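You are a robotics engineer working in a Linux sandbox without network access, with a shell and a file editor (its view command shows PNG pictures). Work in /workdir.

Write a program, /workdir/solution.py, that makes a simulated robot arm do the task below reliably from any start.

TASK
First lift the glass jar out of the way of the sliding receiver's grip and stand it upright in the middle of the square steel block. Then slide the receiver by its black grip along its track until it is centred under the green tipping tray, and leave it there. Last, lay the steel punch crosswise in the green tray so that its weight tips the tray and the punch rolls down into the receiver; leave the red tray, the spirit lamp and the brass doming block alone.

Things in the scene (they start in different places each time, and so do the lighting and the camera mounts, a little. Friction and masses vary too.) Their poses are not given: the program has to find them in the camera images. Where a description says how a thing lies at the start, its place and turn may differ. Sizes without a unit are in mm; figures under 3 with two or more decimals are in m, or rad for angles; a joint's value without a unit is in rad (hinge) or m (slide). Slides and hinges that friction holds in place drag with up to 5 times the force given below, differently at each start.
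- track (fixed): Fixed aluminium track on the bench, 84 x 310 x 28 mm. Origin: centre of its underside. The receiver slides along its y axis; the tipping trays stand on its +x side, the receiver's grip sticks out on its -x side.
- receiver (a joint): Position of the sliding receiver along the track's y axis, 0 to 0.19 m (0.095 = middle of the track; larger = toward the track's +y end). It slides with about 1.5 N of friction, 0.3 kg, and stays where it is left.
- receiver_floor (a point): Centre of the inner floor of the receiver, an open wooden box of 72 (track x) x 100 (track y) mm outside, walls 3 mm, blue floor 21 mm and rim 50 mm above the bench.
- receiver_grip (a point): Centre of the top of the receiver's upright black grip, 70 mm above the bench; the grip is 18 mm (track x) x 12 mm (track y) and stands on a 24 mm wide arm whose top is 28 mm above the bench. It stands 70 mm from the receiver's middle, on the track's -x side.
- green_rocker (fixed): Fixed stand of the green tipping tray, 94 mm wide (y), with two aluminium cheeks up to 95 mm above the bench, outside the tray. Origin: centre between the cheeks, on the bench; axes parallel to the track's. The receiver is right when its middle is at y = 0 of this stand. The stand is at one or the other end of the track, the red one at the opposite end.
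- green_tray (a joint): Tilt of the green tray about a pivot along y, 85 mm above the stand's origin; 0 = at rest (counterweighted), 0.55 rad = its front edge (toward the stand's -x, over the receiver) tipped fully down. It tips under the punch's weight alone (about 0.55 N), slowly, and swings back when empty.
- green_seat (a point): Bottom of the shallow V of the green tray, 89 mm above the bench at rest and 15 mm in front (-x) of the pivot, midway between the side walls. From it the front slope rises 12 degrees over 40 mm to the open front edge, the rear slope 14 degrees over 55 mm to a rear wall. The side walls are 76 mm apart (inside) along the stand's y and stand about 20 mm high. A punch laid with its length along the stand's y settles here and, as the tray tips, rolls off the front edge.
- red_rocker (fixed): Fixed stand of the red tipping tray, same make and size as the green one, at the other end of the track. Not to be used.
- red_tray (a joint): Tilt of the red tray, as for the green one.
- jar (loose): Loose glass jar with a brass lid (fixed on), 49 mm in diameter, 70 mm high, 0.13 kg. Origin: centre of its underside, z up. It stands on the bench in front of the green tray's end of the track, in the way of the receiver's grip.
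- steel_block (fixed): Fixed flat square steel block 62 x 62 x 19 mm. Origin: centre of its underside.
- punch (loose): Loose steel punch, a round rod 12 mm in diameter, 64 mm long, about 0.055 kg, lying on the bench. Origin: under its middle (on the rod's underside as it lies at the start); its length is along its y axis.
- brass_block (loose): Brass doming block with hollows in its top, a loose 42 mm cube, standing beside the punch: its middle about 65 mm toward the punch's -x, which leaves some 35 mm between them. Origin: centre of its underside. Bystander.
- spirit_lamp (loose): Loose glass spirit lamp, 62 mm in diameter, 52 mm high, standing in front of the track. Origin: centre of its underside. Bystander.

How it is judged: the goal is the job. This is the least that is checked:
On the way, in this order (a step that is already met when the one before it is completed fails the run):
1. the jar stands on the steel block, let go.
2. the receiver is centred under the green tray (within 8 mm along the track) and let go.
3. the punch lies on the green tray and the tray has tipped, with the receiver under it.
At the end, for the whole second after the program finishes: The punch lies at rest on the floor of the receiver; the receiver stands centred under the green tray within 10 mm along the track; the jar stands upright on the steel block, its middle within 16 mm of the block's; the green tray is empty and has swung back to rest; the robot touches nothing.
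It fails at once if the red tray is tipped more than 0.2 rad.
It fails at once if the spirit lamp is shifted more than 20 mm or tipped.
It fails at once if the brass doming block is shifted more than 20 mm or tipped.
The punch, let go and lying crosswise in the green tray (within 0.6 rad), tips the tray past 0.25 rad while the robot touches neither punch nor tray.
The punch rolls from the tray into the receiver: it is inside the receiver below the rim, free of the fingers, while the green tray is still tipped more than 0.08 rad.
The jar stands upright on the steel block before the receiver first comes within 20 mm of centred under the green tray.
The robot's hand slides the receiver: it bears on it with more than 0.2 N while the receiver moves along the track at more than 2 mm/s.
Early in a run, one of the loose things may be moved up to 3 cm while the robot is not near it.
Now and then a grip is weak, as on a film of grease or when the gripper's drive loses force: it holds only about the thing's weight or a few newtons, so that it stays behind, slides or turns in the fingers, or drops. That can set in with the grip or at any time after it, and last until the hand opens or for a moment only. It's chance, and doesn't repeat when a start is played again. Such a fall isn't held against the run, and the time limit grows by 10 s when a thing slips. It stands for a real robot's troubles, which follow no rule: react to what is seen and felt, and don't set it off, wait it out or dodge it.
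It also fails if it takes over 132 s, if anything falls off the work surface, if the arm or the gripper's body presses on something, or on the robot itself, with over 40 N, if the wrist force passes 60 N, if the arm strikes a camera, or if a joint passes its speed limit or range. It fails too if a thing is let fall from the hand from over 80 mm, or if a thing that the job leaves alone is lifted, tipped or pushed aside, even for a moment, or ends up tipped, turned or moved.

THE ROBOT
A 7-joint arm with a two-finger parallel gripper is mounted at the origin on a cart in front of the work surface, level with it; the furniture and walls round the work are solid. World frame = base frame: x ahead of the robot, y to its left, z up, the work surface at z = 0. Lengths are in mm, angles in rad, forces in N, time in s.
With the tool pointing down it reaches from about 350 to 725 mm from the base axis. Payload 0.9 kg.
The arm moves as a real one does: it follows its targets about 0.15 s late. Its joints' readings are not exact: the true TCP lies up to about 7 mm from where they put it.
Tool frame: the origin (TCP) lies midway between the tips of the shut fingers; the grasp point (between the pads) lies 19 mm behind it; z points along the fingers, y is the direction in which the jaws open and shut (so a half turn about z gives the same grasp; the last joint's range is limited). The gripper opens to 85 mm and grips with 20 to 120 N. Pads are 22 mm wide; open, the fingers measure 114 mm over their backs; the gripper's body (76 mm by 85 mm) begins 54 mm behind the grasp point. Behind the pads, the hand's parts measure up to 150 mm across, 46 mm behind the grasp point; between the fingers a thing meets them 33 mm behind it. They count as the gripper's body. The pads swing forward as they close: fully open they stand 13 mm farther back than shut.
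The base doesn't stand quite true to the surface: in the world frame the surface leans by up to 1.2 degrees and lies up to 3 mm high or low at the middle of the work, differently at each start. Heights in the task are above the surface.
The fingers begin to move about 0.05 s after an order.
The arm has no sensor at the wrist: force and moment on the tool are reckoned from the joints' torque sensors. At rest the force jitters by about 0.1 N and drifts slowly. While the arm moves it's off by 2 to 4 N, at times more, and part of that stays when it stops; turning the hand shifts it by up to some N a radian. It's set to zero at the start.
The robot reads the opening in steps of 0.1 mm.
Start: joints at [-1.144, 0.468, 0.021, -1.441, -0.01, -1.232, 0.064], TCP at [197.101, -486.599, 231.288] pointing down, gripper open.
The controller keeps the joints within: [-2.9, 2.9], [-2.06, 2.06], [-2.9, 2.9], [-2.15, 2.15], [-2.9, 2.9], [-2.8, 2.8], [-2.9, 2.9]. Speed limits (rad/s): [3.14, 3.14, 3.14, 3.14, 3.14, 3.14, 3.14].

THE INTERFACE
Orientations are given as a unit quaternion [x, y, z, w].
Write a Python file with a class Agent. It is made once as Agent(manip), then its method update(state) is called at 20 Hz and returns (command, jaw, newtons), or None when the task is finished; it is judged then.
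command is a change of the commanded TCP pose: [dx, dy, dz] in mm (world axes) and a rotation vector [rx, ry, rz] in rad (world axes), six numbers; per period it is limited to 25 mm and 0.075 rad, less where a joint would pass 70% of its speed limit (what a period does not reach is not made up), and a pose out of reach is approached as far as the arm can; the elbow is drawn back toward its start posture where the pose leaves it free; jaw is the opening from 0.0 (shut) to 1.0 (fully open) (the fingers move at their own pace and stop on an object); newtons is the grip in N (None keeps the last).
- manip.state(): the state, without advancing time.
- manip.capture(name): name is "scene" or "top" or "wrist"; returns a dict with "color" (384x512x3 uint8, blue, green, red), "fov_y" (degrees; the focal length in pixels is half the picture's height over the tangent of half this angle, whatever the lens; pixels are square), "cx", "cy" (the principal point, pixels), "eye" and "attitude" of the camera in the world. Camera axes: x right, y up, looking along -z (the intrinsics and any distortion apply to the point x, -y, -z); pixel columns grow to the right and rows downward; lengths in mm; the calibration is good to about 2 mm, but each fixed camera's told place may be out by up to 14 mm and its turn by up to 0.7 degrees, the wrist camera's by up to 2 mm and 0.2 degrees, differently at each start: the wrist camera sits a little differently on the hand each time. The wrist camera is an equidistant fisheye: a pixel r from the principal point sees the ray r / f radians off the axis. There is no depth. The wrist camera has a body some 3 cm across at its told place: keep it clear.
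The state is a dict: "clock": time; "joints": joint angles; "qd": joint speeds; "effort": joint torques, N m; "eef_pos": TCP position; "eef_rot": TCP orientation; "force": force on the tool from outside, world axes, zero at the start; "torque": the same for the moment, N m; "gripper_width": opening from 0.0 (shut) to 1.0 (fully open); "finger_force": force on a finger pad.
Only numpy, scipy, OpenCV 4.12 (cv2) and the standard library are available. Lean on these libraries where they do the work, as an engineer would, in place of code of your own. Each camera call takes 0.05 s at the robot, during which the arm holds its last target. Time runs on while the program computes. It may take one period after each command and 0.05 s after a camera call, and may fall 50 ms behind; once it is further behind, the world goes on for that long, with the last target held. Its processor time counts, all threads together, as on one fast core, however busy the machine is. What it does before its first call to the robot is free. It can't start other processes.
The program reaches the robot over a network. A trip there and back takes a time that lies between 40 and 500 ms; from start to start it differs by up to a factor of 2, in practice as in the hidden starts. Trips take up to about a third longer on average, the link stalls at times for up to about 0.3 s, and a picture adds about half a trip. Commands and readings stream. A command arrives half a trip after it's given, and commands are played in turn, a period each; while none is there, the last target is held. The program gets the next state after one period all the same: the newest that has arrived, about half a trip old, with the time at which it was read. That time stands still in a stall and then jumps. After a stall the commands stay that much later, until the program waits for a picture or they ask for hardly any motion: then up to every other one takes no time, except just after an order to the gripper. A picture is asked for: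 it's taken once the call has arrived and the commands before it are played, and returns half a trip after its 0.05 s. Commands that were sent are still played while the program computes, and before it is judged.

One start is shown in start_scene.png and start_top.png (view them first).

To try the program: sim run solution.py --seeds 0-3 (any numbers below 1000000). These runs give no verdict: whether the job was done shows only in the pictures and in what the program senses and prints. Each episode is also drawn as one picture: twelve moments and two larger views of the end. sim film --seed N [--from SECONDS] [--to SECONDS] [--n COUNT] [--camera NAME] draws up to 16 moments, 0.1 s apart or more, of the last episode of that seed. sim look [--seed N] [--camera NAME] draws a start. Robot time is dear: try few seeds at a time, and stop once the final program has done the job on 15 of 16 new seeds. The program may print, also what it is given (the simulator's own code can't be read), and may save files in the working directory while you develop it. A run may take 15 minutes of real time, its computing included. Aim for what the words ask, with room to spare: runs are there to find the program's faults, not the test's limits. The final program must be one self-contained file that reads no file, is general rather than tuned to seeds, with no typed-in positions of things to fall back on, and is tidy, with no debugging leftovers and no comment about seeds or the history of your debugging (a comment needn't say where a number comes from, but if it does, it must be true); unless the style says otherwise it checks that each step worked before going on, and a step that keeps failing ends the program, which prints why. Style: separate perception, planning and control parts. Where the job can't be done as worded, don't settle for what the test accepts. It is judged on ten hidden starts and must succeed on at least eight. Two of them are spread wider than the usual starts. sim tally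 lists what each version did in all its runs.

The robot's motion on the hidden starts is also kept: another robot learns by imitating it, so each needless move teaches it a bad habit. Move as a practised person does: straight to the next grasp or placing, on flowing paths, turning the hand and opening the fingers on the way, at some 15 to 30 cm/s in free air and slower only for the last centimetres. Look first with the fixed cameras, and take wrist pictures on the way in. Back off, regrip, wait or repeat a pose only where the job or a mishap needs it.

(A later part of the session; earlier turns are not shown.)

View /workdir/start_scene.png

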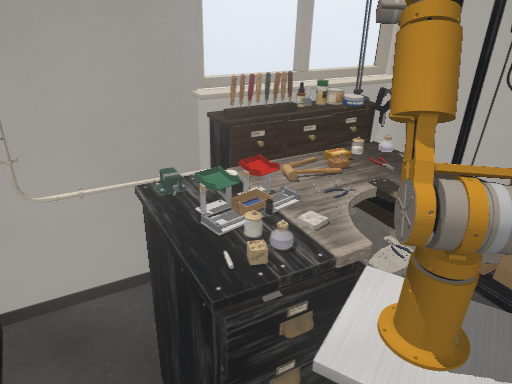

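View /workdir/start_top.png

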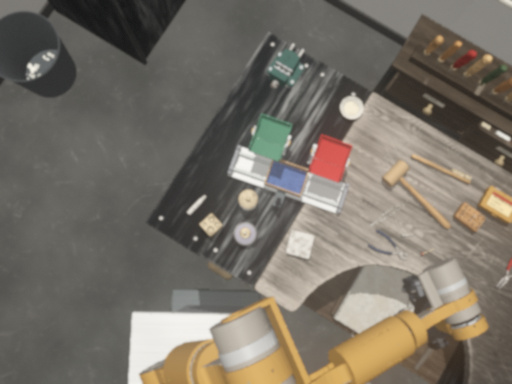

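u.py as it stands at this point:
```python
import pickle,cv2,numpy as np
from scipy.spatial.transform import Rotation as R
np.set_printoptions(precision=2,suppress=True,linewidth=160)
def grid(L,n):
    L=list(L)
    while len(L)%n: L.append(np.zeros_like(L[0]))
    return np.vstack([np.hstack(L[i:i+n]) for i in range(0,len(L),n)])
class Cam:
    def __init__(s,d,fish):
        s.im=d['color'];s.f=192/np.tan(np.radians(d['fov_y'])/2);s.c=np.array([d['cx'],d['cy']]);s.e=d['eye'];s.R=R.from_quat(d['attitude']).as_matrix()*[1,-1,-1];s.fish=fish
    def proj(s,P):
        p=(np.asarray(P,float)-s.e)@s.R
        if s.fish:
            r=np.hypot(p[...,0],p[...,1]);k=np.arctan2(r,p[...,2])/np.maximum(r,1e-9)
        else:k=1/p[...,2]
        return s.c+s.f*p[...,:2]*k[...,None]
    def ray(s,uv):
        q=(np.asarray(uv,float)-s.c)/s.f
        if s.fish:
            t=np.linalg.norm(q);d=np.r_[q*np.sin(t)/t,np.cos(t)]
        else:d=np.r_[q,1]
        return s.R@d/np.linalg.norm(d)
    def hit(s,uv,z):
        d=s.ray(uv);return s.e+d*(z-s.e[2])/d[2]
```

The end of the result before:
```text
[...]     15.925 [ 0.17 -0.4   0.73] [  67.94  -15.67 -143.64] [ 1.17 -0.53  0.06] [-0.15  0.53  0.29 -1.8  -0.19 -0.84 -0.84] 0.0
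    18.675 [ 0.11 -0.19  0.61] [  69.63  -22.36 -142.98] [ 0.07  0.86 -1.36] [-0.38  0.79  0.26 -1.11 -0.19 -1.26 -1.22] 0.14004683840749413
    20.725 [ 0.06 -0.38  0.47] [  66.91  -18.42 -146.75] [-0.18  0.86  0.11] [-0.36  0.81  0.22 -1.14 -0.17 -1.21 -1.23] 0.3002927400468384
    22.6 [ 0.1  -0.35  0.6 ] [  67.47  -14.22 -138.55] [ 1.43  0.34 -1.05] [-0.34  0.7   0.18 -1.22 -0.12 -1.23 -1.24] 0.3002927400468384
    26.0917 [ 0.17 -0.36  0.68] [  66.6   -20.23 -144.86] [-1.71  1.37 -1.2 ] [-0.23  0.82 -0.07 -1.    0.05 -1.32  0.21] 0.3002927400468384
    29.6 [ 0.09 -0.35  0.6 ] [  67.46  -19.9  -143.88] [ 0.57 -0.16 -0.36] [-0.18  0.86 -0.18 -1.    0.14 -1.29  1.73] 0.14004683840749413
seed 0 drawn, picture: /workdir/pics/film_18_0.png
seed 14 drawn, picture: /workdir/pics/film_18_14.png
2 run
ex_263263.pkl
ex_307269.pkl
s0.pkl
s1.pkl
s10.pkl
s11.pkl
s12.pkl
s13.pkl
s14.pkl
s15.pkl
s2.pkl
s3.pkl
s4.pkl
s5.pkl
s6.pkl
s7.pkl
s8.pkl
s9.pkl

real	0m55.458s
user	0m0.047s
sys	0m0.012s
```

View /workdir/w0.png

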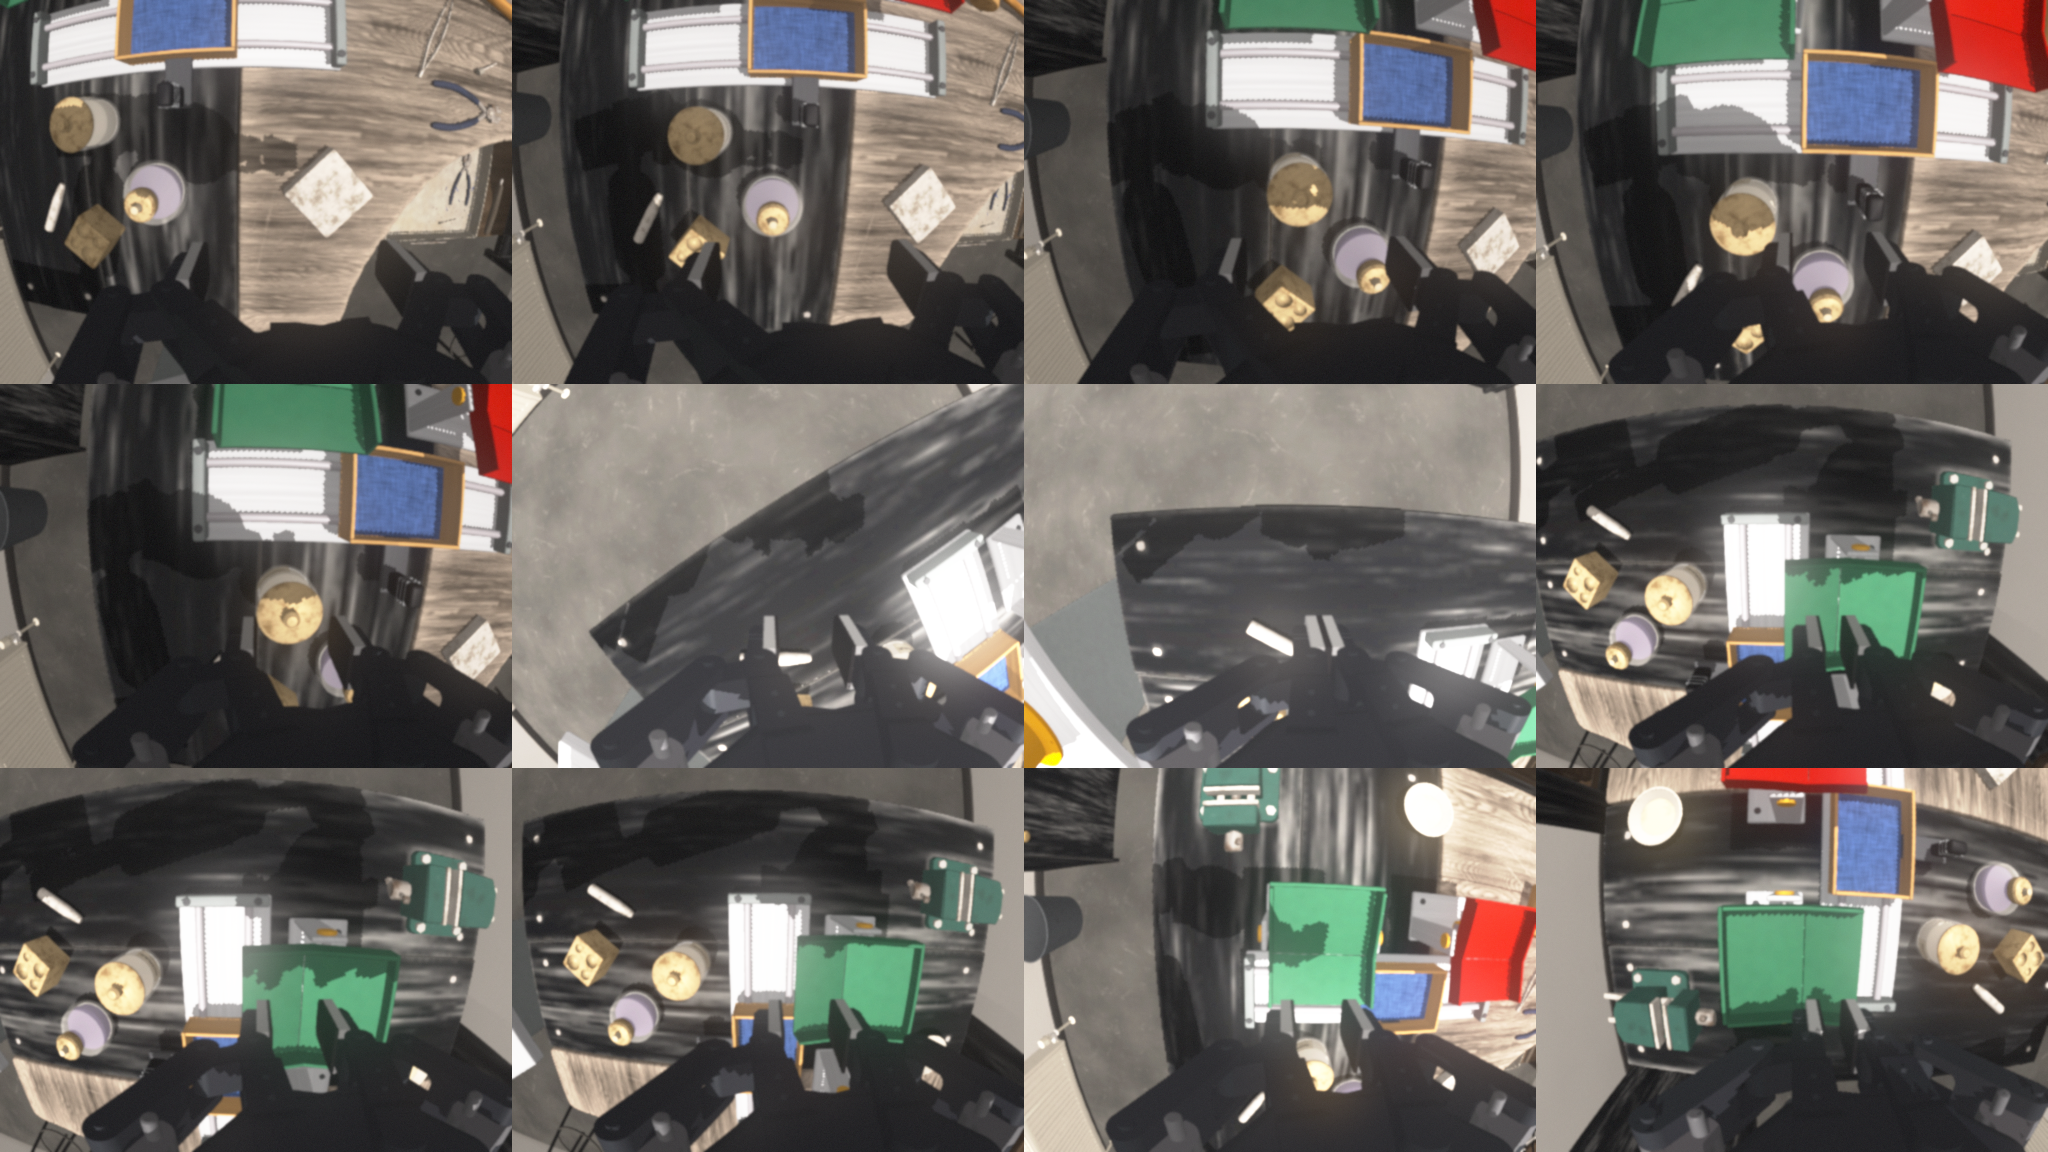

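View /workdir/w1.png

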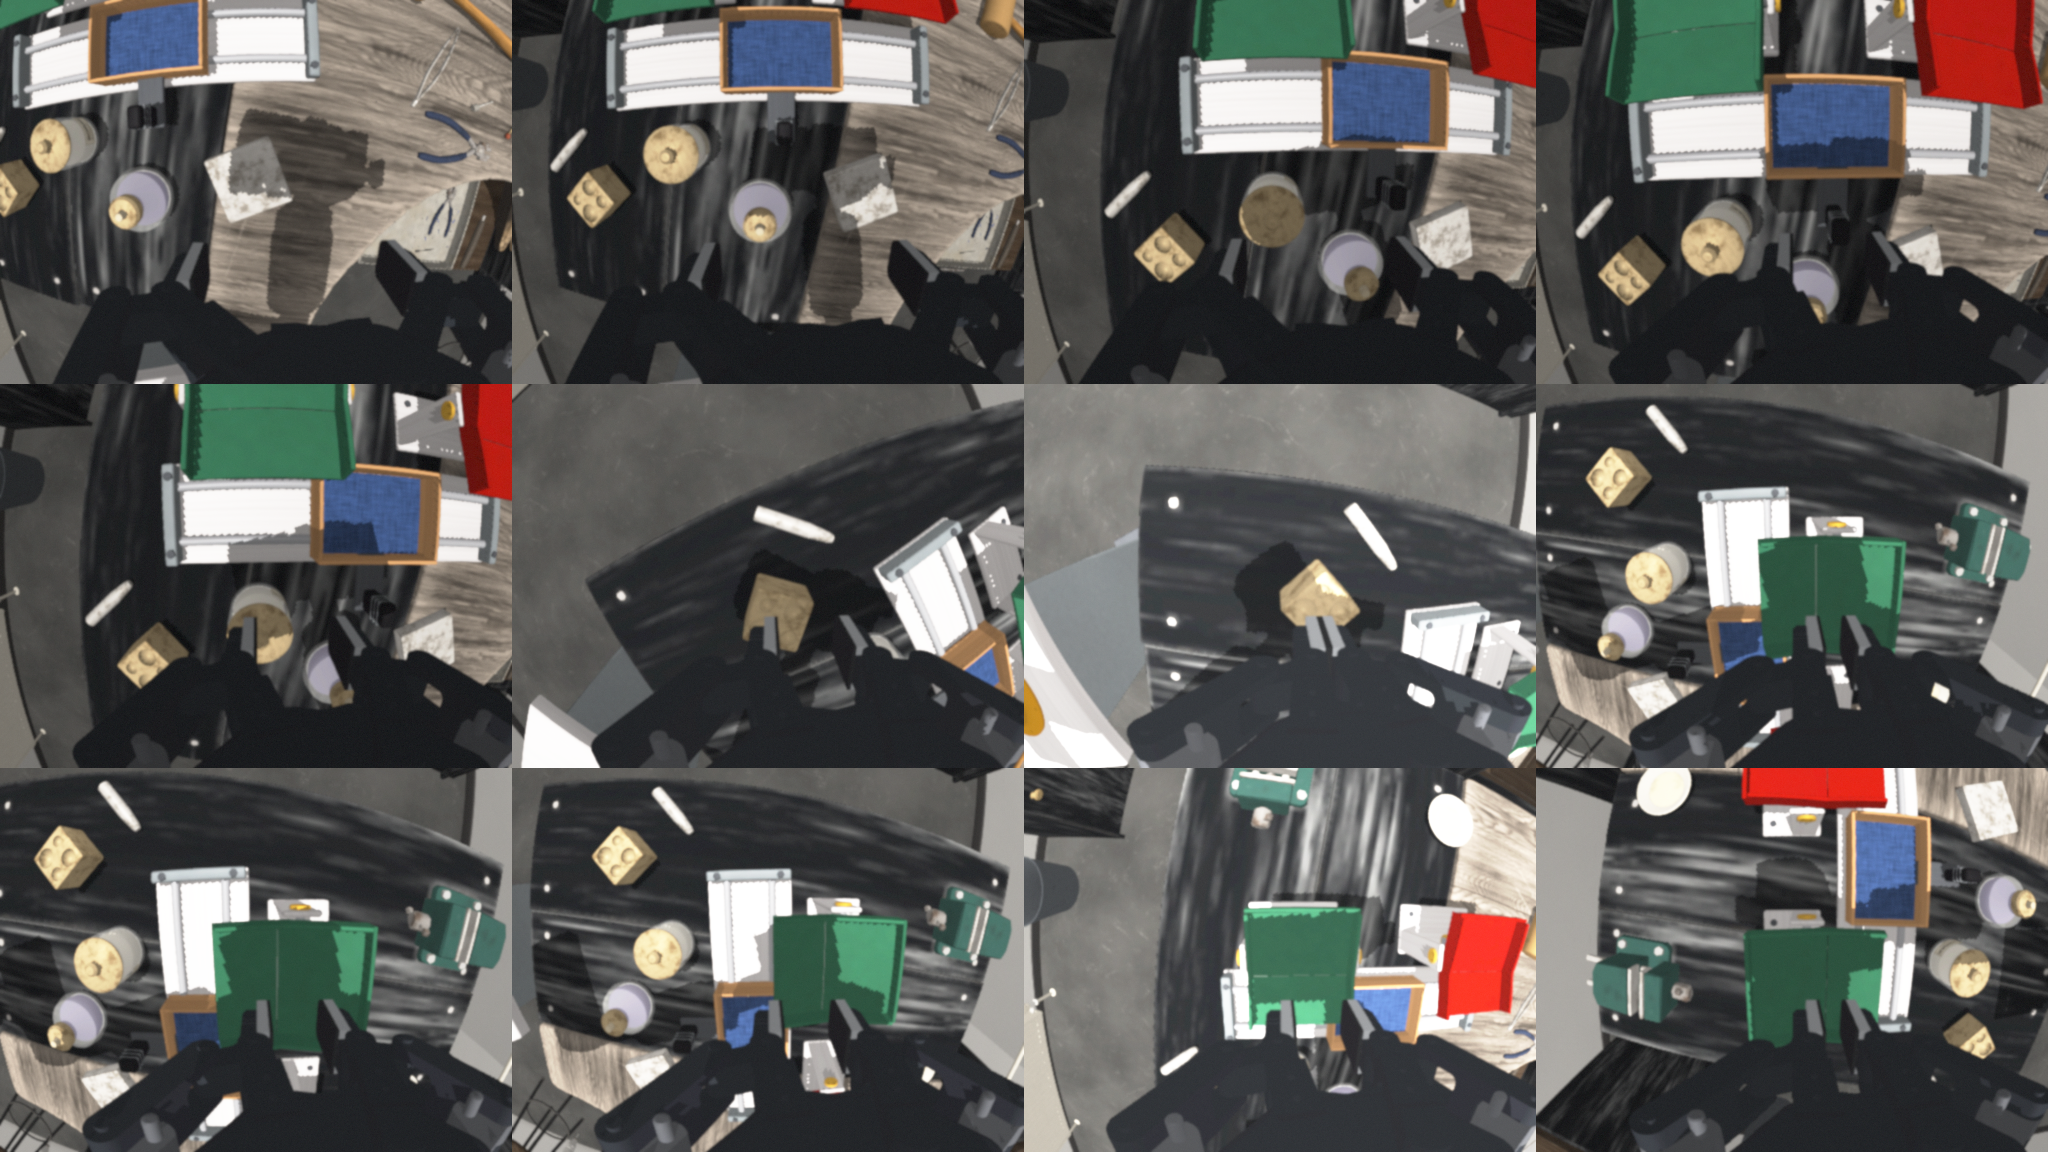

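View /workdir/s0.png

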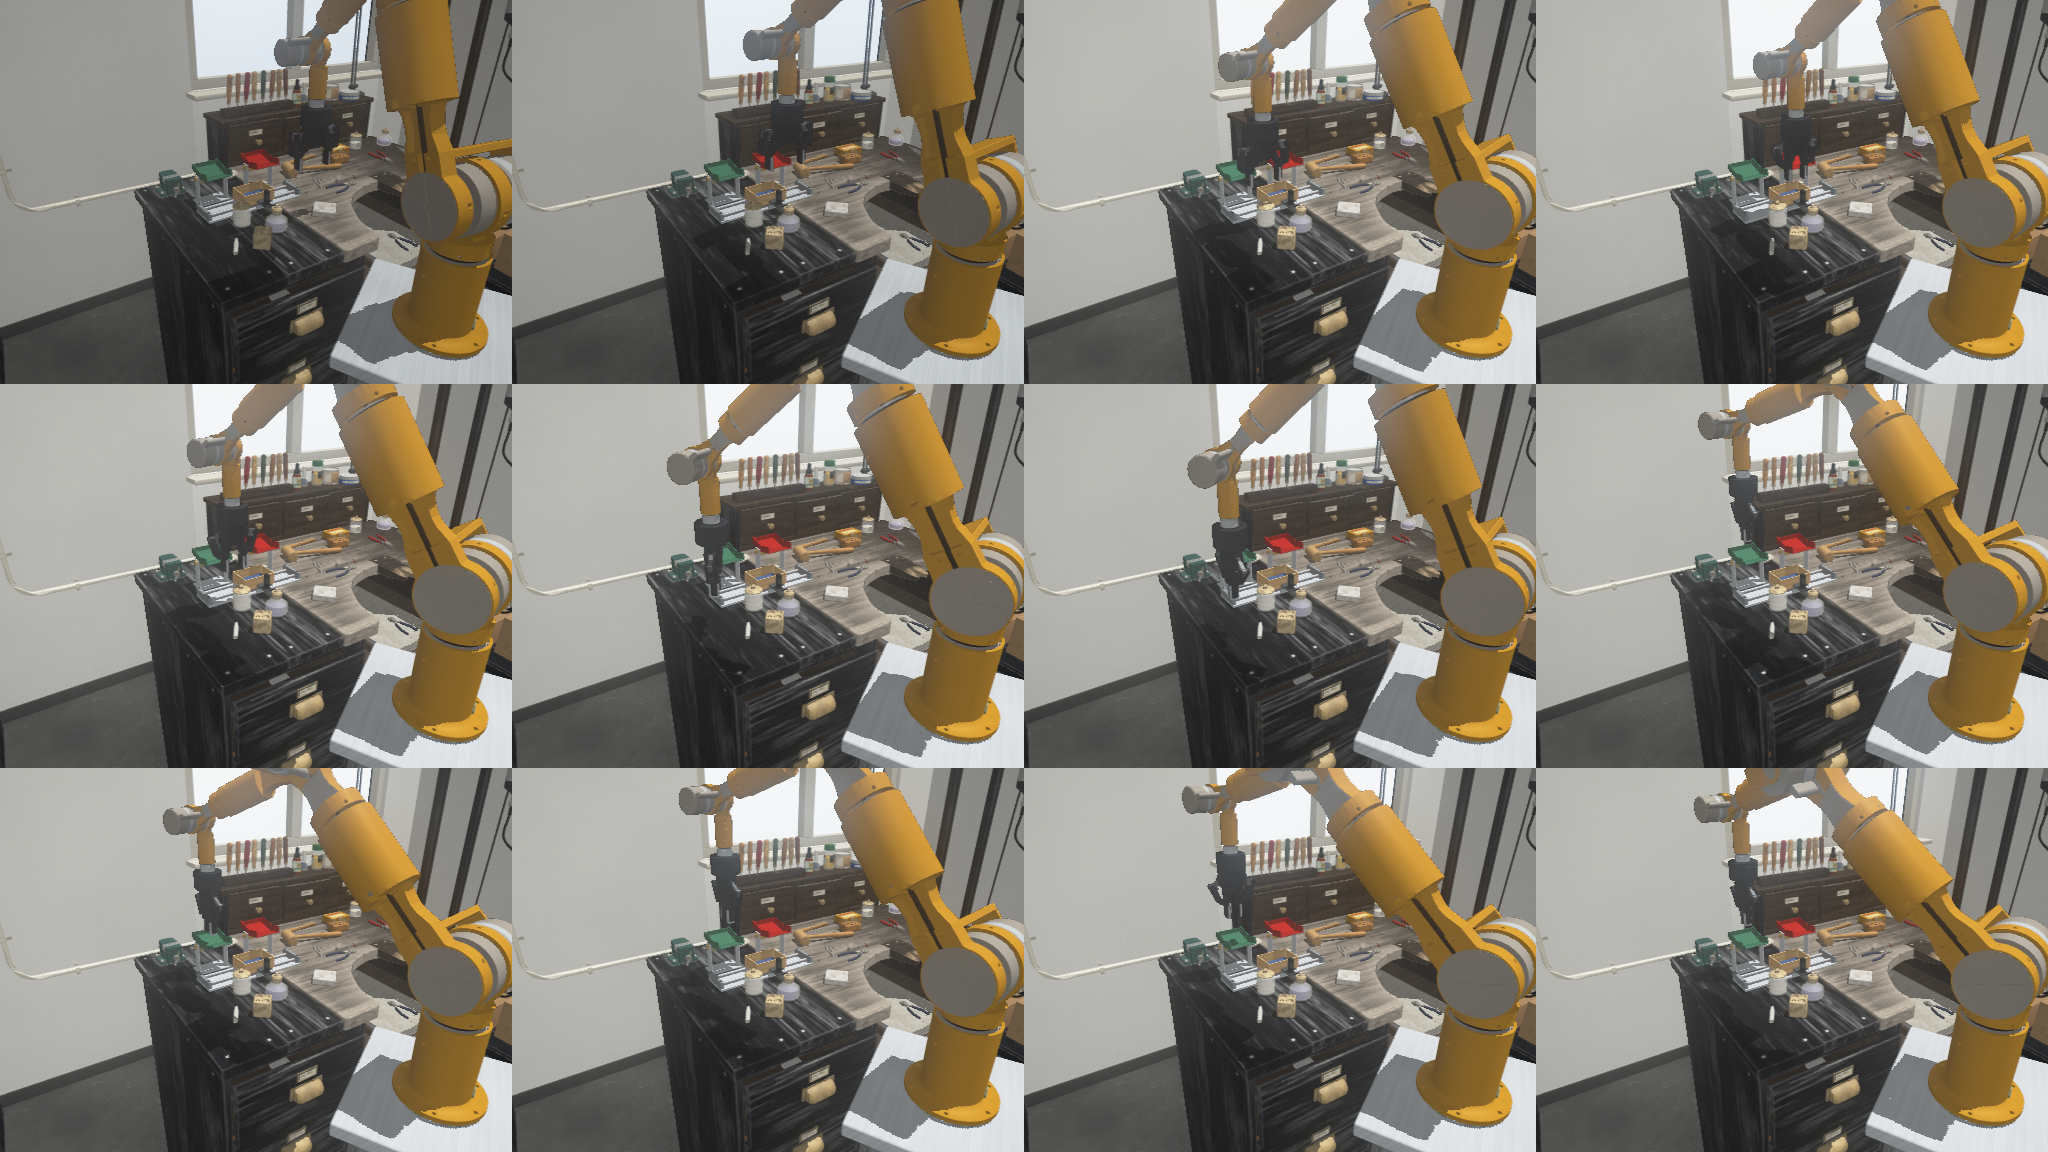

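```bash
cd /workdir; python3 - <<'E'
from u import *
A=pickle.load(open('d/ex_263263.pkl','rb'));B=pickle.load(open('d/ex_307269.pkl','rb'))
def z(im,x,y,w=200,h=150,k=5): return cv2.resize(im[y:y+h,x:x+w],None,fx=k,fy=k,interpolation=cv2.INTER_CUBIC)
a=[p[0]['color'] for p in A[1]];b=[p[0]['color'] for p in B[1]]
cv2.imwrite('z.png',grid([z(a[10],230,100),z(a[11],170,120),z(a[8],0,110),z(b[5],200,100),z(b[3],200,60),z(a[8],220,160)],2))
log=A[2]
for st,p,q,j in log[:75:2]: print(st['clock'],p,st['eef_pos']-p,st['force'])
print([ (round(l[0]['clock'],2),l[3],round(l[0]['gripper_width'],2)) for l in log[85:115]])
E
```

View /workdir/z.png

```text
0.0 [ 197.05 -486.2   230.65] [-0.04 -0.05  0.02] [0. 0. 0.]
0.55 [ 197.94 -484.92  230.07] [-0.93 -1.34  0.61] [ 0.13  0.08 -0.05]
0.6083 [ 200.92 -480.64  228.14] [-3.91 -5.61  2.54] [ 0.12  0.04 -0.05]
0.7083 [ 206.72 -472.33  224.38] [ -9.71 -13.93   6.3 ] [-0.03 -0.04 -0.07]
0.85 [ 215.58 -459.61  218.63] [-18.57 -26.64  12.04] [ 0.08  0.09 -0.1 ]
0.95 [ 227.37 -442.7   210.98] [-30.36 -43.55  19.69] [ 0.11  0.06 -0.1 ]
1.0417 [ 241.63 -422.25  201.74] [-44.57 -63.84  28.7 ] [ 0.14 -0.29  0.55]
1.1083 [ 257.67 -399.25  191.34] [-59.84 -85.58  37.95] [0.77 0.41 0.33]
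1.25 [ 274.64 -374.91  180.34] [ -74.05 -105.54   47.25] [-1.85 -0.59  1.21]
1.3417 [ 291.6  -350.58  169.33] [ -86.16 -123.54   55.58] [-0.88  0.14  0.21]
1.45 [ 307.64 -327.57  158.94] [ -92.97 -133.79   60.44] [-0.87 -1.    0.02]
1.5583 [ 321.9  -307.12  149.69] [ -94.9  -136.9    61.91] [-1.53 -0.94  0.41]
1.65 [ 333.69 -290.21  142.04] [ -93.95 -135.87   61.47] [ 0.11  0.8  -0.67]
1.7417 [ 342.55 -277.49  136.3 ] [ -88.51 -128.34   58.13] [-1.02 -1.96  1.13]
1.8167 [ 348.35 -269.18  132.54] [ -81.9  -119.     53.97] [-0.13  0.13 -0.46]
1.9417 [ 351.33 -264.9   130.6 ] [-63.9  -93.2   42.41] [-0.94 -0.4  -0.71]
2.0167 [ 352.23 -263.62  130.02] [-52.66 -76.93  35.13] [ 0.03 -0.4   0.95]
2.1417 [ 352.26 -263.57  130.  ] [-34.32 -50.34  23.68] [-0.02 -0.19 -1.16]
3.5333 [ 354.25 -261.08  130.57] [-1.94 -2.82  0.02] [-0.35 -0.76 -0.23]
3.6333 [ 364.36 -248.42  133.47] [-12.05 -15.47  -2.88] [-0.49 -0.64 -0.32]
3.6917 [ 382.14 -226.16  138.56] [-29.82 -37.73  -7.97] [-0.44 -0.53 -0.34]
3.8333 [ 401.72 -201.65  144.18] [-49.4  -62.24 -13.59] [-0.43 -0.59 -0.34]
3.9417 [ 416.15 -183.57  148.31] [-63.94 -80.17 -17.8 ] [-0.4  -0.29 -0.23]
3.9917 [ 421.75 -176.56  149.92] [-69.59 -86.87 -19.5 ] [-0.57 -0.99  0.07]
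4.125 [ 422.03 -176.21  150.  ] [-65.74 -80.9  -19.17] [-0.66 -0.35 -0.65]
5.4667 [ 424.62 -174.78  148.58] [-2.59 -1.9   2.02] [-0.1  -0.16 -1.2 ]
5.5667 [ 437.32 -167.75  141.6 ] [-15.28  -8.92   9.  ] [-0.14 -0.34 -1.44]
5.65 [ 458.44 -156.06  130.  ] [-36.4  -20.61  20.61] [-0.19 -0.23 -1.55]
5.7667 [ 479.57 -144.37  118.4 ] [-57.52 -32.3   32.22] [-0.03 -0.23 -1.46]
5.8583 [ 492.26 -137.35  111.42] [-70.12 -39.2   39.2 ] [-0.08 -0.52 -1.41]
5.9583 [ 494.85 -135.92  110.  ] [-71.66 -39.61  40.41] [ 0.31 -0.66 -0.69]
7.2833 [ 494.75 -136.27  109.97] [0.25 0.2  0.66] [-1.11  0.15 -0.69]
7.3833 [ 492.78 -143.03  109.48] [2.23 6.98 1.13] [-1.19  0.14 -0.6 ]
7.475 [ 487.92 -159.74  108.27] [ 7.09 23.69  2.34] [-1.18  0.13 -0.68]
7.5333 [ 481.79 -180.83  106.73] [13.23 44.78  3.87] [-1.23  0.15 -0.67]
7.6833 [ 476.93 -197.54  105.52] [18.1  61.49  5.08] [-1.26 -0.07 -0.74]
7.7917 [ 474.96 -204.31  105.03] [20.23 68.42  5.59] [-1.12  0.07 -0.98]
7.9 [ 474.86 -204.66  105.  ] [19.99 67.41  5.63] [-0.62  0.65  0.14]
[(9.67, 0.45, 0.45), (9.74, 0.45, 0.45), (9.79, 0.45, 0.45), (11.03, 0.35, 0.45), (11.11, 0.35, 0.45), (11.16, 0.35, 0.45), (11.22, 0.35, 0.45), (11.28, 0.35, 0.45), (11.32, 0.35, 0.45), (11.38, 0.35, 0.45), (11.43, 0.35, 0.45), (11.47, 0.35, 0.45), (11.53, 0.35, 0.45), (11.57, 0.35, 0.42), (11.62, 0.35, 0.36), (11.68, 0.35, 0.35), (11.73, 0.35, 0.35), (11.77, 0.35, 0.35), (11.82, 0.35, 0.35), (11.88, 0.35, 0.35), (11.93, 0.35, 0.35), (11.97, 0.35, 0.35), (12.03, 0.35, 0.35), (12.08, 0.35, 0.35), (12.13, 0.35, 0.35), (12.18, 0.35, 0.35), (12.22, 0.35, 0.35), (12.26, 0.35, 0.35), (12.31, 0.35, 0.35), (12.37, 0.35, 0.35)]
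```

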